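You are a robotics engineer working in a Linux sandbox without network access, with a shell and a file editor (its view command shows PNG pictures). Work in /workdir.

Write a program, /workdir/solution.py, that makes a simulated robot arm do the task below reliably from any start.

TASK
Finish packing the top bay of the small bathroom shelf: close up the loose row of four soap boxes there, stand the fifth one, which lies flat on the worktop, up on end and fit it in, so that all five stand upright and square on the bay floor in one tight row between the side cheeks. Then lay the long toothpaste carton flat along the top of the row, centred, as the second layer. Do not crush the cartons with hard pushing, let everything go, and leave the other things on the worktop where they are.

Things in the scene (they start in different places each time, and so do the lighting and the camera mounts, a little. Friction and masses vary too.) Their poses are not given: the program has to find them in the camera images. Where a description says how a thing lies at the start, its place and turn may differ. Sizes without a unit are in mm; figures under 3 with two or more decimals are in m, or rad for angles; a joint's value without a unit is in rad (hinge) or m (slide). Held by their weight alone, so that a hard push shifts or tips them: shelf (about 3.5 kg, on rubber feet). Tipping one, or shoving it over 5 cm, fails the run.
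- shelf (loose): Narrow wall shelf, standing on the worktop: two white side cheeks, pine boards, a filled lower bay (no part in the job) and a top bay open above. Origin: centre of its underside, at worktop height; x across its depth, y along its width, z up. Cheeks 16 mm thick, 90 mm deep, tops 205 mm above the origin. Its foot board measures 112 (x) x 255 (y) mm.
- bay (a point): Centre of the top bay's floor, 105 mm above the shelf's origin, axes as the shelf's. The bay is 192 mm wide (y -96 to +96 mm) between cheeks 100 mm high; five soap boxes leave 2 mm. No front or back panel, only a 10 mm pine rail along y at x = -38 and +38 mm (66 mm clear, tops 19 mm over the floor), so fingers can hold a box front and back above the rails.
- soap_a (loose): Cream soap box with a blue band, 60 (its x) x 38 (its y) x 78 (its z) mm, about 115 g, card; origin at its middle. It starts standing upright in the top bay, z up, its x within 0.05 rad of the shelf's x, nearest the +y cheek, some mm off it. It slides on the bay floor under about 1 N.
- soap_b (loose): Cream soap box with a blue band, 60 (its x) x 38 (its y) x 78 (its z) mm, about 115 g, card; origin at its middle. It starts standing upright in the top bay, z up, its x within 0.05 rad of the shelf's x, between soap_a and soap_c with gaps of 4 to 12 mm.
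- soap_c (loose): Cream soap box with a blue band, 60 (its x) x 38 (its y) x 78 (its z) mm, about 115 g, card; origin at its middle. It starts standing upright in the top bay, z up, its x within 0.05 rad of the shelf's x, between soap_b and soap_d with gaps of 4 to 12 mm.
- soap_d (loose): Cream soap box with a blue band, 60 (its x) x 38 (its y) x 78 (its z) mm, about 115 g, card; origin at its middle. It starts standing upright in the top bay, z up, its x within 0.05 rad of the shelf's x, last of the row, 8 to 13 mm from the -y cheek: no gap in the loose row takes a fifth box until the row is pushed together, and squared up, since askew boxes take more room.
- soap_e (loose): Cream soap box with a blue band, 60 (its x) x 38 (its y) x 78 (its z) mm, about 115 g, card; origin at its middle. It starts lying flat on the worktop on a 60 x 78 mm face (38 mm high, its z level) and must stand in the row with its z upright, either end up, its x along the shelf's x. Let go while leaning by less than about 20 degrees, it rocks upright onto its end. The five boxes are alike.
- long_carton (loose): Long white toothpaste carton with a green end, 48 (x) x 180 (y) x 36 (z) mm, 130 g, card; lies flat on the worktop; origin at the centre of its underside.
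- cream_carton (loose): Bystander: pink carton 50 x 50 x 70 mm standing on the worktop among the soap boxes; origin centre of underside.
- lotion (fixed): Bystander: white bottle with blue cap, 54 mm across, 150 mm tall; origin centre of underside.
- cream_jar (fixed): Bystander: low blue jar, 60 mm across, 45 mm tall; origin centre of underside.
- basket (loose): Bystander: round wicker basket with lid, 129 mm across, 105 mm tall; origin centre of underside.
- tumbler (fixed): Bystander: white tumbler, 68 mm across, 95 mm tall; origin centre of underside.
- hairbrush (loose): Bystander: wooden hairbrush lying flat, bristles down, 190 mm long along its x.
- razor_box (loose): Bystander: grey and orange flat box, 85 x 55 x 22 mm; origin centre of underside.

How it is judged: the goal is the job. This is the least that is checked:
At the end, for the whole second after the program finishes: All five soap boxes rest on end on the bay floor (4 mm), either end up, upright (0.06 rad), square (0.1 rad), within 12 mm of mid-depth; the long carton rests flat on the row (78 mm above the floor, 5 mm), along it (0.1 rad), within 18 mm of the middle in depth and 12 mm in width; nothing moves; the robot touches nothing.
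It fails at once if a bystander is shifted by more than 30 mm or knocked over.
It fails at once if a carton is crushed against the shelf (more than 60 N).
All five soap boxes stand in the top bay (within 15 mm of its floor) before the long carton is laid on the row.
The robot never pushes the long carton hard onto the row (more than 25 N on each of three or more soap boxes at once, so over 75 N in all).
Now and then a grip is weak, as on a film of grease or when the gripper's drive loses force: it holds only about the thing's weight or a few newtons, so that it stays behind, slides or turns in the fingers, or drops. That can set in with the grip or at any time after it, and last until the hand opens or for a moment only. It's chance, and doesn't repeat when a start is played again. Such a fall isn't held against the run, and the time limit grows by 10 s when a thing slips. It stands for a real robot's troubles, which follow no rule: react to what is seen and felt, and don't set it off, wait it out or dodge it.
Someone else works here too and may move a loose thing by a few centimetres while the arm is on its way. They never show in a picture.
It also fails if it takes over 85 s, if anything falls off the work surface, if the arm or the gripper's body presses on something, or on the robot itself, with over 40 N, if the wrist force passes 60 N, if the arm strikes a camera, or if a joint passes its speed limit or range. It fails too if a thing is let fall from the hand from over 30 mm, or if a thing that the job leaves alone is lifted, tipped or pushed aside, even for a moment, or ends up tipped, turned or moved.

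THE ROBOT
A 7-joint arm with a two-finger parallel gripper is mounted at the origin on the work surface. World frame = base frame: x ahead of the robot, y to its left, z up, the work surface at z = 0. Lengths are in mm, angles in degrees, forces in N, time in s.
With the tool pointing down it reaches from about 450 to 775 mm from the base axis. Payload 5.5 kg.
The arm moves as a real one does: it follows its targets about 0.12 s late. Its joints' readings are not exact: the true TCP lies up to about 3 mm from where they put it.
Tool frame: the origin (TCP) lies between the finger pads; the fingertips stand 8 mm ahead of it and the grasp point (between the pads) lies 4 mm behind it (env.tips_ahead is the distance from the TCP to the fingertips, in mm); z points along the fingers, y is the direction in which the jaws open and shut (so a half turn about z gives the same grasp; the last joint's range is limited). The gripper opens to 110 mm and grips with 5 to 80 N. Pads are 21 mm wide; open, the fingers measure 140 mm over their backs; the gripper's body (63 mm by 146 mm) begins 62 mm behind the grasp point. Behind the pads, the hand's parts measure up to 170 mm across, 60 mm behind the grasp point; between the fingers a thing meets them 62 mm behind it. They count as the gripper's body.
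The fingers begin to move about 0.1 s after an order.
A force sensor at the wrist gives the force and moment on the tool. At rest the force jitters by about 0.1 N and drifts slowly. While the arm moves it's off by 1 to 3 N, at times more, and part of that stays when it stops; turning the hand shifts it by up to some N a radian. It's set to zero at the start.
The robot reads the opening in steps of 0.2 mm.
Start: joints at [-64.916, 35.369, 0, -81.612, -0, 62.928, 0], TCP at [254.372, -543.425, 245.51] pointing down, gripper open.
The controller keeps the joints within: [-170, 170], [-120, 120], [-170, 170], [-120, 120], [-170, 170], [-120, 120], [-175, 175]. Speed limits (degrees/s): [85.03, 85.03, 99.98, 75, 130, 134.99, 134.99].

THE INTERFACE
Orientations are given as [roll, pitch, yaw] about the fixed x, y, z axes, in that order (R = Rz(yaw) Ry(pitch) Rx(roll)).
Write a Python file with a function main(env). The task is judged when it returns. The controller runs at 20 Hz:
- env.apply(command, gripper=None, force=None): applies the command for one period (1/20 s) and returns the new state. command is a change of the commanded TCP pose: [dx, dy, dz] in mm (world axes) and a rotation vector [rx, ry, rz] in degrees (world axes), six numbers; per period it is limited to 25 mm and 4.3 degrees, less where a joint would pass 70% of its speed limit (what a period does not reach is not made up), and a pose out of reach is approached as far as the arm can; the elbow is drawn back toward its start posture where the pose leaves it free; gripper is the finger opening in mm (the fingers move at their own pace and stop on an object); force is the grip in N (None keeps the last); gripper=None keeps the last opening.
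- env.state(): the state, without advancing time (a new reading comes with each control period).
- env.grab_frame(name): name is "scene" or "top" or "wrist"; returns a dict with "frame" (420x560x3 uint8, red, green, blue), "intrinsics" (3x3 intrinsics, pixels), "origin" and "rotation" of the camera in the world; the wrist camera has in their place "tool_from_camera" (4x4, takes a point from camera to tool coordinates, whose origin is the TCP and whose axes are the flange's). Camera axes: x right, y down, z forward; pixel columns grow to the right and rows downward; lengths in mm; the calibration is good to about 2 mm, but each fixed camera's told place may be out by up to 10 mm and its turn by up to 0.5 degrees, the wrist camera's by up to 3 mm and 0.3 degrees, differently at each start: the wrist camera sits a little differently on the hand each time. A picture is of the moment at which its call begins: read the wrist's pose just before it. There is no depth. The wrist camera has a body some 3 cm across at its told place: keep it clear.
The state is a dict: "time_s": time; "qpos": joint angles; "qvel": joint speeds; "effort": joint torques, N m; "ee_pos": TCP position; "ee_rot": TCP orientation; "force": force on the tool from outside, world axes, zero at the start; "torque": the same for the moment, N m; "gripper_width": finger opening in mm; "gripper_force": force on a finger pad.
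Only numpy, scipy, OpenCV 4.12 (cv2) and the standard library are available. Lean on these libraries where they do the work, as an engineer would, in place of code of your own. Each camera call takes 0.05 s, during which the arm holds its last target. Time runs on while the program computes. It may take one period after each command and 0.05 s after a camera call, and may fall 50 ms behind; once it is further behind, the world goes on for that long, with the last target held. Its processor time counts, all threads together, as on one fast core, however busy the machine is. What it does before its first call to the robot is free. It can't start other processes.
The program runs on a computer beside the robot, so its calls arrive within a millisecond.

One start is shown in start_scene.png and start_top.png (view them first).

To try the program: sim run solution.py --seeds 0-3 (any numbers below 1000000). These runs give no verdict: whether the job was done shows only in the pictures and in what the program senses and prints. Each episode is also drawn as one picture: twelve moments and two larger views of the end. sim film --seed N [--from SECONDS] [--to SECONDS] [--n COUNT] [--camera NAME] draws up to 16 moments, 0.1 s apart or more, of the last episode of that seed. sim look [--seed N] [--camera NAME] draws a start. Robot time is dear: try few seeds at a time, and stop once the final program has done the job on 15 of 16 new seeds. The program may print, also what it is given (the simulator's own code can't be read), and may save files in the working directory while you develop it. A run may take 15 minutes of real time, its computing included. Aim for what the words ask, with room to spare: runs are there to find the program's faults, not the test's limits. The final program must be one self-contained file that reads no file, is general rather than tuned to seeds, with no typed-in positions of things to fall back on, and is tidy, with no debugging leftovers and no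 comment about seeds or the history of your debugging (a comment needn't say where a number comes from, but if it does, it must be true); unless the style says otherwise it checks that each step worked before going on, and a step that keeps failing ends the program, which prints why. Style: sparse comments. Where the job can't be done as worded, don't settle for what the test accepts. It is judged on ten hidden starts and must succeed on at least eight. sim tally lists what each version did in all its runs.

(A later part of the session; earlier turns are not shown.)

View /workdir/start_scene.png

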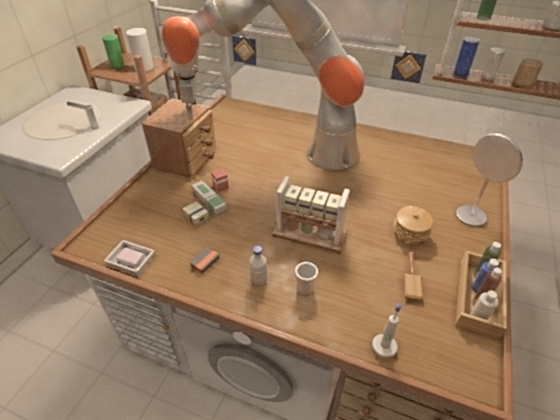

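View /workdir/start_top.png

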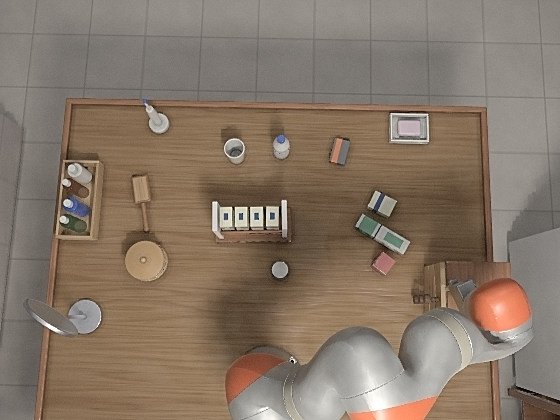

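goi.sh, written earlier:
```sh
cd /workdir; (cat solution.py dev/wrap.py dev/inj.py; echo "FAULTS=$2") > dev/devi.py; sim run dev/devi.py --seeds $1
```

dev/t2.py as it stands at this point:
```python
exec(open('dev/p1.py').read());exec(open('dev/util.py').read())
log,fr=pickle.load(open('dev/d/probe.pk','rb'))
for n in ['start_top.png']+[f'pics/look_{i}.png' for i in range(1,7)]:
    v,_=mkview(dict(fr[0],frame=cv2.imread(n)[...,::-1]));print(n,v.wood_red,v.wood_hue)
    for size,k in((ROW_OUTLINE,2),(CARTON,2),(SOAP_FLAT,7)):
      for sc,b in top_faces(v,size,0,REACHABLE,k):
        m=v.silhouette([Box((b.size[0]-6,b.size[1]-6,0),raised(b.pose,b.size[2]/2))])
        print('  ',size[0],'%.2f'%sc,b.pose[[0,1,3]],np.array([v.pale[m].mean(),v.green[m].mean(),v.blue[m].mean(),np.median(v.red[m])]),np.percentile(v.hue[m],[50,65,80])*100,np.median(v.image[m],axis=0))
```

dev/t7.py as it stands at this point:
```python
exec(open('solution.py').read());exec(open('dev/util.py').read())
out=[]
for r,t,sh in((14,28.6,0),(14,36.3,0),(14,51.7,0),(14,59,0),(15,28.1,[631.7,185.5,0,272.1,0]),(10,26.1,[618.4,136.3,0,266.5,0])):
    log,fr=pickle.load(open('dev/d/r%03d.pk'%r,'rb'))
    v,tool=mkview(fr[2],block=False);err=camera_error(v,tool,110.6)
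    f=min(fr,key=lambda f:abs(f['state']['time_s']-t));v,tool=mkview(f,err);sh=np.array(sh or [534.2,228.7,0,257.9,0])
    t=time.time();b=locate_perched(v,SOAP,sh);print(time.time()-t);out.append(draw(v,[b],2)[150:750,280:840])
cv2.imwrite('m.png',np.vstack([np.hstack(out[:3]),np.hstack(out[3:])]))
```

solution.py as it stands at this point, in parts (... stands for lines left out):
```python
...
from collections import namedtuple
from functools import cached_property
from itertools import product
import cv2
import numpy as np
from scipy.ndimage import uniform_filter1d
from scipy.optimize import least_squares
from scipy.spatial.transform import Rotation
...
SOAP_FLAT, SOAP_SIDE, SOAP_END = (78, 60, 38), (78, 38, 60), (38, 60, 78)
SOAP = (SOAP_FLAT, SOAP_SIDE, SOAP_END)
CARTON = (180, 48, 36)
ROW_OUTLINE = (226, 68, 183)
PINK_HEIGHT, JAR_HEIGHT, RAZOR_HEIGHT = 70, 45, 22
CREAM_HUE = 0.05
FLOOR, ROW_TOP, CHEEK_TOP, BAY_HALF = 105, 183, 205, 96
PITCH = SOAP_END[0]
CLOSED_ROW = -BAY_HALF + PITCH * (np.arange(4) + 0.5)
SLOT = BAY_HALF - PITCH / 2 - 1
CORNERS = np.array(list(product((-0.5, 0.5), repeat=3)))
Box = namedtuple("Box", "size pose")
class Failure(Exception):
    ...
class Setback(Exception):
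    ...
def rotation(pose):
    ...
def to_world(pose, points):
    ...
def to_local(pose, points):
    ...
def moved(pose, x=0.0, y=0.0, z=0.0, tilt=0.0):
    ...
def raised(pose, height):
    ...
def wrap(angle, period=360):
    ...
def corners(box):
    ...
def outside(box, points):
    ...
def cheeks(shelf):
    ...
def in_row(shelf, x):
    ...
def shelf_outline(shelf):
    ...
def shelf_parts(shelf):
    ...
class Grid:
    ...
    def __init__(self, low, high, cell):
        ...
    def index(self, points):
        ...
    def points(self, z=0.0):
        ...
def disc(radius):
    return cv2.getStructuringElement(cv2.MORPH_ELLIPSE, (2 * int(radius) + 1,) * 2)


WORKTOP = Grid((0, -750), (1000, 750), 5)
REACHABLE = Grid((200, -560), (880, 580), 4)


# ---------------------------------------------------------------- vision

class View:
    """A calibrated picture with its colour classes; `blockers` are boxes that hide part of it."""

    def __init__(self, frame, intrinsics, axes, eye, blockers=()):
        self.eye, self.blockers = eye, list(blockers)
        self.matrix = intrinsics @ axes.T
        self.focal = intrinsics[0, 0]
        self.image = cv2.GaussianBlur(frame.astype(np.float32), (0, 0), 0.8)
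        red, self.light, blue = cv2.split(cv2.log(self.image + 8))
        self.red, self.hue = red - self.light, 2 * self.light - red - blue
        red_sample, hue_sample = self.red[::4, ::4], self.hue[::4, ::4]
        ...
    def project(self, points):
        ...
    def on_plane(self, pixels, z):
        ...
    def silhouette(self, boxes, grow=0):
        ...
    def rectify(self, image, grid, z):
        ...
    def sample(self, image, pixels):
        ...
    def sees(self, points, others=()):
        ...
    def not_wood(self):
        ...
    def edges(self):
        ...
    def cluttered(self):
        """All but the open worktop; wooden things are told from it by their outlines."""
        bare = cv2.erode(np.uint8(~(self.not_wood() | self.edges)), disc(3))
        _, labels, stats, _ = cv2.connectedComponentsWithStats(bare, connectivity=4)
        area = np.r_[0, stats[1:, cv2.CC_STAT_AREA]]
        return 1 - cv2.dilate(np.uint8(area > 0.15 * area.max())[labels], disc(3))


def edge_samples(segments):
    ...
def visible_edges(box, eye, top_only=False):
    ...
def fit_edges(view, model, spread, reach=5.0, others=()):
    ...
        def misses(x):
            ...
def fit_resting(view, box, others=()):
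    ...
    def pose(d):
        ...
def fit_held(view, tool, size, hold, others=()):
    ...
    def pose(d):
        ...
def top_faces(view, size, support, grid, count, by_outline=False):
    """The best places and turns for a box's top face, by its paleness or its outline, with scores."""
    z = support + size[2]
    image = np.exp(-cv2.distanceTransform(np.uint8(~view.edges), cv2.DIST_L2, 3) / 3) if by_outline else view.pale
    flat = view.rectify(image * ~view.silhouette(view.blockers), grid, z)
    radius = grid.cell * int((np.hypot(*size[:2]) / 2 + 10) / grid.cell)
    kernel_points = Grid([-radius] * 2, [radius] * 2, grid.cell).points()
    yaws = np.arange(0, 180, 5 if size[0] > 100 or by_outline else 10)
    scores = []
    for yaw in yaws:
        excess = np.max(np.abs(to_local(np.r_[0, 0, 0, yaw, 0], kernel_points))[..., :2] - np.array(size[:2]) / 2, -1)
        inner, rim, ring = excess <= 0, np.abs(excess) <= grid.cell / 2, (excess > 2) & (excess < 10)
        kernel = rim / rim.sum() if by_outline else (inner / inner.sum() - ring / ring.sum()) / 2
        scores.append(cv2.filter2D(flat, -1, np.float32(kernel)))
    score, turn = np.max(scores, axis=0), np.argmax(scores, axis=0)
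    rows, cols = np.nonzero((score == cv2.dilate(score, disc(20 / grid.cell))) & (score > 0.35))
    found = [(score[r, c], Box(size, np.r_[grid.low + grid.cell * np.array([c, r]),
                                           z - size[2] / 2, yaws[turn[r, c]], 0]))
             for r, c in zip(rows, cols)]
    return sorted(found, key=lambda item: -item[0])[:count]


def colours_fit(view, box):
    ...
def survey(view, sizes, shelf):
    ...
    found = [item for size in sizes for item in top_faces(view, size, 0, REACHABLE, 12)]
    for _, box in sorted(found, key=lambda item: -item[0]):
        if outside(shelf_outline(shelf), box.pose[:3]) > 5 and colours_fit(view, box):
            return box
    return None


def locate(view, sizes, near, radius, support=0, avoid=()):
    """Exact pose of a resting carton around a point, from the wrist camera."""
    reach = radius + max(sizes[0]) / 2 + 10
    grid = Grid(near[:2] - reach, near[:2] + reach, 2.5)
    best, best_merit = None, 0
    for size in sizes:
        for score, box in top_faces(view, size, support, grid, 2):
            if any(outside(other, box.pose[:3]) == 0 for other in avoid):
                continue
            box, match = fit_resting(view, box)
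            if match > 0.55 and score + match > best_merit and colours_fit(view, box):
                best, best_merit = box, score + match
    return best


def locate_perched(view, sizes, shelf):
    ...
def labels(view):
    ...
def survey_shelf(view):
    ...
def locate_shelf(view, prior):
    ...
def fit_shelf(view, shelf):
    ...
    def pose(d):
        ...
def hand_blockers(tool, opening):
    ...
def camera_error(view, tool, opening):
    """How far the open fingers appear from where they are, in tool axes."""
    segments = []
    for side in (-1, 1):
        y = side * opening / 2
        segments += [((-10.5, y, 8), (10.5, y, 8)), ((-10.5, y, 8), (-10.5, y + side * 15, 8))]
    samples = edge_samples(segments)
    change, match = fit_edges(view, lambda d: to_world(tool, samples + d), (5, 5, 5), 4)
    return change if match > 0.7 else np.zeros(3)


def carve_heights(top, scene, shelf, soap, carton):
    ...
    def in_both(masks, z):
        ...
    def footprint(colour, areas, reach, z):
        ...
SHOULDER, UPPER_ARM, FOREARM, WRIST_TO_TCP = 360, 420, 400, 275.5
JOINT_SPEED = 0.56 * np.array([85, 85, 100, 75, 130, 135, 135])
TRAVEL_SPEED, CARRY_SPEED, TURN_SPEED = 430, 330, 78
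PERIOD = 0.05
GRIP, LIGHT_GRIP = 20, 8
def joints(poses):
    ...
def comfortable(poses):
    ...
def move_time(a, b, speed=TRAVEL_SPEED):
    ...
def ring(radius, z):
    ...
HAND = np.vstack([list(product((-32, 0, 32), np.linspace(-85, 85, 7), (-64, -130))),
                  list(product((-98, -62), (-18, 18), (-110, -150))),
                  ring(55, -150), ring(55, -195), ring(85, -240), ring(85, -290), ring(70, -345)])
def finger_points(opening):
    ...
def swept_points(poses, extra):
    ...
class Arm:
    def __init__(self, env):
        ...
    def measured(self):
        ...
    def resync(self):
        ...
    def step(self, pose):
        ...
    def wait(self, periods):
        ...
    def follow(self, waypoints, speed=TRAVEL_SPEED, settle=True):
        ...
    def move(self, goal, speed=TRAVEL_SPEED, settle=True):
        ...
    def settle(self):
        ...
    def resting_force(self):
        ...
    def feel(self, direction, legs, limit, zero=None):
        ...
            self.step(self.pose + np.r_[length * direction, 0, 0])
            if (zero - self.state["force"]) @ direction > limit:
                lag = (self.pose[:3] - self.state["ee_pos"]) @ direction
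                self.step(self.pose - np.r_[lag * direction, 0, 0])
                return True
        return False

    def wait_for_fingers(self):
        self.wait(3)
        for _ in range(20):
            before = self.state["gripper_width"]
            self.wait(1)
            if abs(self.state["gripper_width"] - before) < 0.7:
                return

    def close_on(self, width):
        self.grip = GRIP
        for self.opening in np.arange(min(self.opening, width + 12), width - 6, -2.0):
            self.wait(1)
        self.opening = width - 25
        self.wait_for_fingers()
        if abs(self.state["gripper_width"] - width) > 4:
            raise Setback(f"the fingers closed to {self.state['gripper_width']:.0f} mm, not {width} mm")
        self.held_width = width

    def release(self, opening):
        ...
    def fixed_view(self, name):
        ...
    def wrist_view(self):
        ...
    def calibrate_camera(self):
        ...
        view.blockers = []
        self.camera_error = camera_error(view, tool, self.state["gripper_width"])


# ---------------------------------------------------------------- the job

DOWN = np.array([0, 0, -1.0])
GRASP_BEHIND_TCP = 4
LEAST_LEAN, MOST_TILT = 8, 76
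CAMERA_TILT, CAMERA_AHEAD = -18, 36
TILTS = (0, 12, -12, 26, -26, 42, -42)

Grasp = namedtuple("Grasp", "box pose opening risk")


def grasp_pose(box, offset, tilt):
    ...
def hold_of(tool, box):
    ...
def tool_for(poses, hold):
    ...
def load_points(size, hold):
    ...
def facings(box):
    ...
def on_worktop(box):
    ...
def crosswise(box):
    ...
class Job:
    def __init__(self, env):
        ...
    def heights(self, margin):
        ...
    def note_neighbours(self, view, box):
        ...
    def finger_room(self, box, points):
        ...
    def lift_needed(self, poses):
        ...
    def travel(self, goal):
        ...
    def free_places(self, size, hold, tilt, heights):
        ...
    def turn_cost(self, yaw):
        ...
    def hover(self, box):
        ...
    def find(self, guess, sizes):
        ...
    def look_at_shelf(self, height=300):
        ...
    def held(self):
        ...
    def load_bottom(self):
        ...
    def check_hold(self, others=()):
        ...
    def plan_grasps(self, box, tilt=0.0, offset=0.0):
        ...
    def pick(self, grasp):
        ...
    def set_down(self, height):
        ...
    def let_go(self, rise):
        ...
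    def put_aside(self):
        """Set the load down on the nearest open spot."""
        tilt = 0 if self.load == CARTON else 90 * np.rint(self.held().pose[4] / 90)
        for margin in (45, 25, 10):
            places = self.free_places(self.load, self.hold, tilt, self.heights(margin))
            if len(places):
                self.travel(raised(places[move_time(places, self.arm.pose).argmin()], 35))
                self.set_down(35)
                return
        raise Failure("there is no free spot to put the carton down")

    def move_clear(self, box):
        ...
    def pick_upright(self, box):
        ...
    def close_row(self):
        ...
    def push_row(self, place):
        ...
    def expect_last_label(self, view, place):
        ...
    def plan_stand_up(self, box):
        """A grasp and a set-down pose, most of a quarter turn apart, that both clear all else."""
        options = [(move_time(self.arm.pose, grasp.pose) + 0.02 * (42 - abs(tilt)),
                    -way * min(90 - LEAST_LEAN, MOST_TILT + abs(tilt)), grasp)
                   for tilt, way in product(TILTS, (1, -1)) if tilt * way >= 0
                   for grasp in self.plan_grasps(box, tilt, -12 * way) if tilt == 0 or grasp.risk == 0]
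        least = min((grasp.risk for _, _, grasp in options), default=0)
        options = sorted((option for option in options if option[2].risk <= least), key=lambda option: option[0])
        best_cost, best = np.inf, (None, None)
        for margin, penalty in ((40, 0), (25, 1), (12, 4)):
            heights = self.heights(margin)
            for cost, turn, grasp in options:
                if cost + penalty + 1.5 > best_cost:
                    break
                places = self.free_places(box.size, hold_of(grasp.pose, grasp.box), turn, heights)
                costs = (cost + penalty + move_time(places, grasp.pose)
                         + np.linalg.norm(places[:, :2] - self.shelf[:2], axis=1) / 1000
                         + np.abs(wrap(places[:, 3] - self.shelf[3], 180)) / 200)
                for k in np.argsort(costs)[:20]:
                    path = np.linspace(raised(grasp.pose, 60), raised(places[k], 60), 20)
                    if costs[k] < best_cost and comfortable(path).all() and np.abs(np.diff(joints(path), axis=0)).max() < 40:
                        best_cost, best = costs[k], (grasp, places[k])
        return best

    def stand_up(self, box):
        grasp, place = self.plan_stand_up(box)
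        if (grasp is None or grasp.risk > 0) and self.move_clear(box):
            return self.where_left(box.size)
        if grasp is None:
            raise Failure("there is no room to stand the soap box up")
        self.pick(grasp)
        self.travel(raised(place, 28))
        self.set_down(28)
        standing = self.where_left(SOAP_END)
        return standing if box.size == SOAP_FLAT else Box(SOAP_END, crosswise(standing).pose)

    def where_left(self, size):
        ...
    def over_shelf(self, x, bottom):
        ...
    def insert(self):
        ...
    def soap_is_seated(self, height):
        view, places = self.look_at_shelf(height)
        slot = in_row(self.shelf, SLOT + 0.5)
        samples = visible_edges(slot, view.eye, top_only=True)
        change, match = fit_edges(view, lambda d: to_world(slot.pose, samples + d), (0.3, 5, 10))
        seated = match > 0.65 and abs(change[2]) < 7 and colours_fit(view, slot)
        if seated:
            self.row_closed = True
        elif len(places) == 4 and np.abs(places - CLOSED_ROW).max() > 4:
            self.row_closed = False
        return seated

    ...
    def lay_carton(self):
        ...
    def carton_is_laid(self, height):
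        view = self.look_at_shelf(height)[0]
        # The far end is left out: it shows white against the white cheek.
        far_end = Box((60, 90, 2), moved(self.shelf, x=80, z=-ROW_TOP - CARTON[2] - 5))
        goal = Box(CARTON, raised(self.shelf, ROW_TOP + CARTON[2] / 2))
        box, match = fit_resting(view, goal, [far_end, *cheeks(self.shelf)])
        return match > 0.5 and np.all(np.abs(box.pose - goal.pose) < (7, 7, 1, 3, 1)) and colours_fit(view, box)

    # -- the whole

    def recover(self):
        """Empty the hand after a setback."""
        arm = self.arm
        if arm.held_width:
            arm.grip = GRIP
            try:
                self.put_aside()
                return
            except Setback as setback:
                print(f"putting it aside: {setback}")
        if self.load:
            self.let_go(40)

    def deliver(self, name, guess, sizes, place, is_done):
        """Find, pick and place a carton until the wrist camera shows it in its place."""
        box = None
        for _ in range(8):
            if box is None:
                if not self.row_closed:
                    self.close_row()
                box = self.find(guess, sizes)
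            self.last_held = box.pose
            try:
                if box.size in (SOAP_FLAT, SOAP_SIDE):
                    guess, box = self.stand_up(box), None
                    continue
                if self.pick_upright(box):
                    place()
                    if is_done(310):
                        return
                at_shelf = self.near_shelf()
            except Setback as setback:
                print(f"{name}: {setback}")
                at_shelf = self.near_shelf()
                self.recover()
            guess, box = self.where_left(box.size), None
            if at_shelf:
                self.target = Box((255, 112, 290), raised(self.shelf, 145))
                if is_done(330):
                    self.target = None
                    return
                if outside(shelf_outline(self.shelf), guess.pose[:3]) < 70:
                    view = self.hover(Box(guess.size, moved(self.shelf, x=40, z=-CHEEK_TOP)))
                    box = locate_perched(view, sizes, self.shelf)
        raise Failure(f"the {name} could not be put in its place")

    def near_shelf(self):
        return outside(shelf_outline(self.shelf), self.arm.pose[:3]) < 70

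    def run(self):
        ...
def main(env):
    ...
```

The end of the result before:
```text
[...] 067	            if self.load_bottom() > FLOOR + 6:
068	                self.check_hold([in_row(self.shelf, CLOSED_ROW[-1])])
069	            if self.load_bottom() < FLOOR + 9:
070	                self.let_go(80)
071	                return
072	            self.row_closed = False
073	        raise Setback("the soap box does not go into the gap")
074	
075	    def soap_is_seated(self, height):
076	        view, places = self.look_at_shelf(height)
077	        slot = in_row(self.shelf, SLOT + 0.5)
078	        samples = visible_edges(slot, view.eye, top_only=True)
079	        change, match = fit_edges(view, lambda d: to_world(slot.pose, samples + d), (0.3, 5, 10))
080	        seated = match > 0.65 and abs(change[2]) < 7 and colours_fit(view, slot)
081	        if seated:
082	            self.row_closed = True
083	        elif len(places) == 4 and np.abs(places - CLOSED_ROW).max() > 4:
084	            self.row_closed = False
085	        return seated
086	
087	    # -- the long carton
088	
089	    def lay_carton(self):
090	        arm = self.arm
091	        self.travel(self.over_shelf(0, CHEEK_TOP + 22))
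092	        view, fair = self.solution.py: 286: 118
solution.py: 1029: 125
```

```bash
cd /workdir; python3 - <<'E'
s=open('solution.py').read()
def rep(a,b):
    global s
    assert s.count(a)>=1,a
    s=s.replace(a,b)
def between(a,b,new):
    global s
    i=s.index(a);j=s.index(b,i);s=s[:i]+new+s[j:]
between("    def feel(","    def wait_for_fingers",'''    def feel(self, direction, legs, limit):
        """Advance by legs of (distance, speed); True once the force against the motion passes `limit`."""
        zero, start = self.resting_force(), self.pose
        course = np.r_[direction, 0, 0]
        legs = np.array([leg for leg in legs if leg[0] > 0], float)
        ends, done, idle = np.cumsum(legs[:, 0]), 0.0, 0
        while idle < 4:
            leg = min(np.searchsorted(ends, done, side="right"), len(legs) - 1)
            done = min(done + legs[leg, 1] * PERIOD, ends[leg])
            idle += done == ends[-1]
            self.step(start + done * course)
            if (zero - self.state["force"]) @ direction > limit:
                # Take back what the arm has not yet travelled; a mere spike is gone by the next reading.
                self.step(start + (self.state["ee_pos"] - start[:3]) @ direction * course)
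                if (zero - self.state["force"]) @ direction > 0.6 * limit:
                    return True
        return False

''')
rep('''        for self.opening in np.arange(min(self.opening, width + 12), width - 6, -2.0):
            self.wait(1)
''','''        for opening in np.arange(min(self.opening, width + 12), width - 6, -2.0):
            self.opening = opening
            self.wait(1)
''')
between("    def recover(self):","    def deliver",'''    def recover(self):
        """Empty the hand after a setback."""
        for _ in range(2):
            if self.arm.held_width:
                self.arm.grip = GRIP
                try:
                    self.put_aside()
                except Setback as setback:
                    print(f"putting it aside: {setback}")
        if self.arm.held_width:
            raise Failure("the carton in the hand cannot be put down")
        if self.load:
            self.let_go(40)

''')
rep("argmin()], 35))\n                self.set_down(35)","argmin()], SET_DOWN_HEIGHT))\n                self.set_down(SET_DOWN_HEIGHT)")
rep("raised(place, 28))\n        self.set_down(28)","raised(place, SET_DOWN_HEIGHT))\n        self.set_down(SET_DOWN_HEIGHT)")
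rep("GRASP_BEHIND_TCP = 4\n","GRASP_BEHIND_TCP = 4\nSET_DOWN_HEIGHT = 26\n")
rep("return outside(shelf_outline(self.shelf), self.arm.pose[:3]) < 70","return self.arm.pose[2] > FLOOR + 30 and outside(shelf_outline(self.shelf), self.arm.pose[:3]) < 70")
rep("radius, support=0, avoid=()","radius, avoid=()");rep("top_faces(view, size, support, grid, 2):\n            if any","top_faces(view, size, 0, grid, 3):\n            if any")
rep("Exact pose of a resting carton around a point","Exact pose of a carton on the worktop around a point")
rep('''        excess = np.max(np.abs(to_local(np.r_[0, 0, 0, yaw, 0], kernel_points))[..., :2] - np.array(size[:2]) / 2, -1)
''','''        local = to_local(np.r_[0, 0, 0, yaw, 0], kernel_points)[..., :2]
        excess = np.max(np.abs(local) - np.array(size[:2]) / 2, axis=-1)
''')
rep('''                    if costs[k] < best_cost and comfortable(path).all() and np.abs(np.diff(joints(path), axis=0)).max() < 40:
''','''                    if (costs[k] < best_cost and comfortable(path).all()
                            and np.abs(np.diff(joints(path), axis=0)).max() < 40):
''')
rep('''        _, labels, stats, _ = cv2.connectedComponentsWithStats(bare, connectivity=4)''','''        _, blobs, stats, _ = cv2.connectedComponentsWithStats(bare, connectivity=4)''');rep("area.max())[labels]","area.max())[blobs]")
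rep('''    """A calibrated picture with its colour classes; `blockers` are boxes that hide part of it."""''','''    """A calibrated picture with its colour classes; `blockers` are boxes that hide part of it.

    Colours are log ratios, which shading hardly changes: `red` is red over green, and `hue` is
    green over red and blue.
    """''')
rep('''        return match > 0.5 and np.all(np.abs(box.pose - goal.pose) < (7, 7, 1, 3, 1)) and colours_fit(view, box)
''','''        along, across, _ = to_local(goal.pose, box.pose[:3])
        turn = box.pose[3] - goal.pose[3]
        laid = match > 0.5 and max(abs(along), abs(across)) < 7 and abs(turn) < 3 and colours_fit(view, box)
        if laid:
            print(f"long carton: off centre by {along:.1f} mm along and {across:.1f} mm across, "
                  f"turned {turn:.1f} degrees")
        return laid
''')
rep('''        if seated:
            self.row_closed = True
''','''        if seated:
            print(f"soap box: seated, row at {np.round(places, 1)} mm")
            self.row_closed = True
''')
open('solution.py','w').write(s)
E
sed -n '/def lay_carton/,$p' solution.py; grep -n "print(" solution.py; python3 -m pyflakes solution.py 2>&1 | head
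cat > dev/t8.py <<'E'
exec(open('solution.py').read().replace("return change if match > 0.7 else np.zeros(3)","return change,round(match,2)"));exec(open('dev/util.py').read())
for r in range(2,16):
    log,fr=pickle.load(open('dev/d/r%03d.pk'%r,'rb'));v,tool=mkview(fr[2],block=False);print(r,camera_error(v,tool,fr[2]['state']['gripper_width']))
E
python3 dev/t8.py
bash dev/goi.sh 2 "[(60,lambda st,s:st['ee_pos'][2]>262 and st['ee_pos'][1]>150 and np.abs(st['qvel']).max()<12),(48,lambda st,s:st['ee_pos'][1]>170)]"
```

```text
    def lay_carton(self):
        arm = self.arm
        self.travel(self.over_shelf(0, CHEEK_TOP + 22))
        view, fair = self.check_hold()
        if not fair:
            raise Setback("the long carton slipped on the way")
        shelf = fit_shelf(view, self.shelf)
        if shelf is None or np.abs(cheeks(shelf)[0].pose - cheeks(self.shelf)[0].pose).max() > 4:
            raise Setback("the shelf is no longer where it was seen")
        arm.move(self.over_shelf(0, CHEEK_TOP + 5), speed=100)
        arm.grip = LIGHT_GRIP
        arm.feel(DOWN, [(22, 30), (10, 8)], 2.5)
        if self.load_bottom() > ROW_TOP + 12:
            raise Setback("the long carton does not come down on the row")
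        self.let_go(50)

    def carton_is_laid(self, height):
        view = self.look_at_shelf(height)[0]
        # The far end is left out: it shows white against the white cheek.
        far_end = Box((60, 90, 2), moved(self.shelf, x=80, z=-ROW_TOP - CARTON[2] - 5))
        goal = Box(CARTON, raised(self.shelf, ROW_TOP + CARTON[2] / 2))
        box, match = fit_resting(view, goal, [far_end, *cheeks(self.shelf)])
        along, across, _ = to_local(goal.pose, box.pose[:3])
        turn = box.pose[3] - goal.pose[3]
        laid = match > 0.5 and max(abs(along), abs(across)) < 7 and abs(turn) < 3 and colours_fit(view, box)
        if laid:
            print(f"long carton: off centre by {along:.1f} mm along and {across:.1f} mm across, "
                  f"turned {turn:.1f} degrees")
        return laid

    # -- the whole

    def recover(self):
        """Empty the hand after a setback."""
        for _ in range(2):
            if self.arm.held_width:
                self.arm.grip = GRIP
                try:
                    self.put_aside()
                except Setback as setback:
                    print(f"putting it aside: {setback}")
        if self.arm.held_width:
            raise Failure("the carton in the hand cannot be put down")
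        if self.load:
            self.let_go(40)

    def deliver(self, name, guess, sizes, place, is_done):
        """Find, pick and place a carton until the wrist camera shows it in its place."""
        box = None
        for _ in range(8):
            if box is None:
                if not self.row_closed:
                    self.close_row()
                box = self.find(guess, sizes)
            self.last_held = box.pose
            try:
                if box.size in (SOAP_FLAT, SOAP_SIDE):
                    guess, box = self.stand_up(box), None
                    continue
                if self.pick_upright(box):
                    place()
                    if is_done(310):
                        return
                at_shelf = self.near_shelf()
            except Setback as setback:
                print(f"{name}: {setback}")
                at_shelf = self.near_shelf()
                self.recover()
            guess, box = self.where_left(box.size), None
            if at_shelf:
                self.target = Box((255, 112, 290), raised(self.shelf, 145))
                if is_done(330):
                    self.target = None
                    return
                if outside(shelf_outline(self.shelf), guess.pose[:3]) < 70:
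                    view = self.hover(Box(guess.size, moved(self.shelf, x=40, z=-CHEEK_TOP)))
                    box = locate_perched(view, sizes, self.shelf)
        raise Failure(f"the {name} could not be put in its place")

    def near_shelf(self):
        return self.arm.pose[2] > FLOOR + 30 and outside(shelf_outline(self.shelf), self.arm.pose[:3]) < 70

    def run(self):
        self.deliver("soap box", self.soap, SOAP, self.insert, self.soap_is_seated)
        self.deliver("long carton", self.carton, [CARTON], self.lay_carton, self.carton_is_laid)


def main(env):
    try:
        Job(env).run()
        print("done: five soap boxes in the row, the long carton on top")
    except (Failure, Setback) as failure:
        print(f"stopped: {failure}")
467:    def footprint(colour, areas, reach, z):
478:                           (footprint(top.orange, (70, 260), 14, RAZOR_HEIGHT), RAZOR_HEIGHT + 4),
480:                           (footprint(top.pink, (150, 600), 6, PINK_HEIGHT), PINK_HEIGHT)):
997:                print(f"closing the row: {setback}")
1095:            print(f"soap box: seated, row at {np.round(places, 1)} mm")
1129:            print(f"long carton: off centre by {along:.1f} mm along and {across:.1f} mm across, "
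1143:                    print(f"putting it aside: {setback}")
1168:                print(f"{name}: {setback}")
1193:        print("done: five soap boxes in the row, the long carton on top")
1195:        print(f"stopped: {failure}")
2 (array([2.69, 0.53, 1.22]), 0.96)
3 (array([1.82, 3.15, 0.56]), 1.0)
4 (array([ 0.41,  1.  , -0.56]), 0.92)
5 (array([2.26, 0.22, 0.05]), 1.0)
6 (array([ 0.41,  1.  , -0.56]), 0.92)
7 (array([0.01, 1.09, 3.4 ]), 0.96)
8 (array([-1.45,  0.32,  2.39]), 1.0)
9 (array([1.82, 3.15, 0.56]), 1.0)
10 (array([ 0.74,  0.19, -1.17]), 1.0)
11 (array([0.78, 1.9 , 0.31]), 1.0)
12 (array([ 0.74,  0.19, -1.17]), 1.0)
13 (array([1.27, 2.04, 0.35]), 0.96)
14 (array([2.69, 0.53, 1.22]), 0.96)
15 (array([ 0.41,  1.  , -0.56]), 0.92)
seed 2: ran (72.26 s, 3.56 s of it while the program computed)
  peaks (forces smoothed over 0.04 s; joint_speed as a share of its limit): {'wrist_N': 13.67, 'joint_speed': 0.64}; upsets: ['soap_e was moved 19 mm at 10.4 s']
  printed:
    15.4 soap box: the carton slipped as it was lifted
    INJECT 30.625 [520.2 150.5 278.6]
    31.1 soap box: the soap box slipped on the way
    31.3 putting it aside: the carton left the fingers
    46.5 soap box: the carton left the fingers
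    60.3 soap box: seated, row at [-76.6 -38.2  -0.   37.8  76.9] mm
    INJECT 68.875 [566.7 171.8 249.8]
    69.7 long carton: the long carton slipped on the way
    69.8 putting it aside: the carton left the fingers
    70.9 long carton: off centre by -2.1 mm along and 2.2 mm across, turned 0.3 degrees
    70.9 done: five soap boxes in the row, the long carton on top
    /workdir/dev/d/r016.pk
seed 2 drawn, picture: /workdir/pics/film_17_2.png
1 run
```

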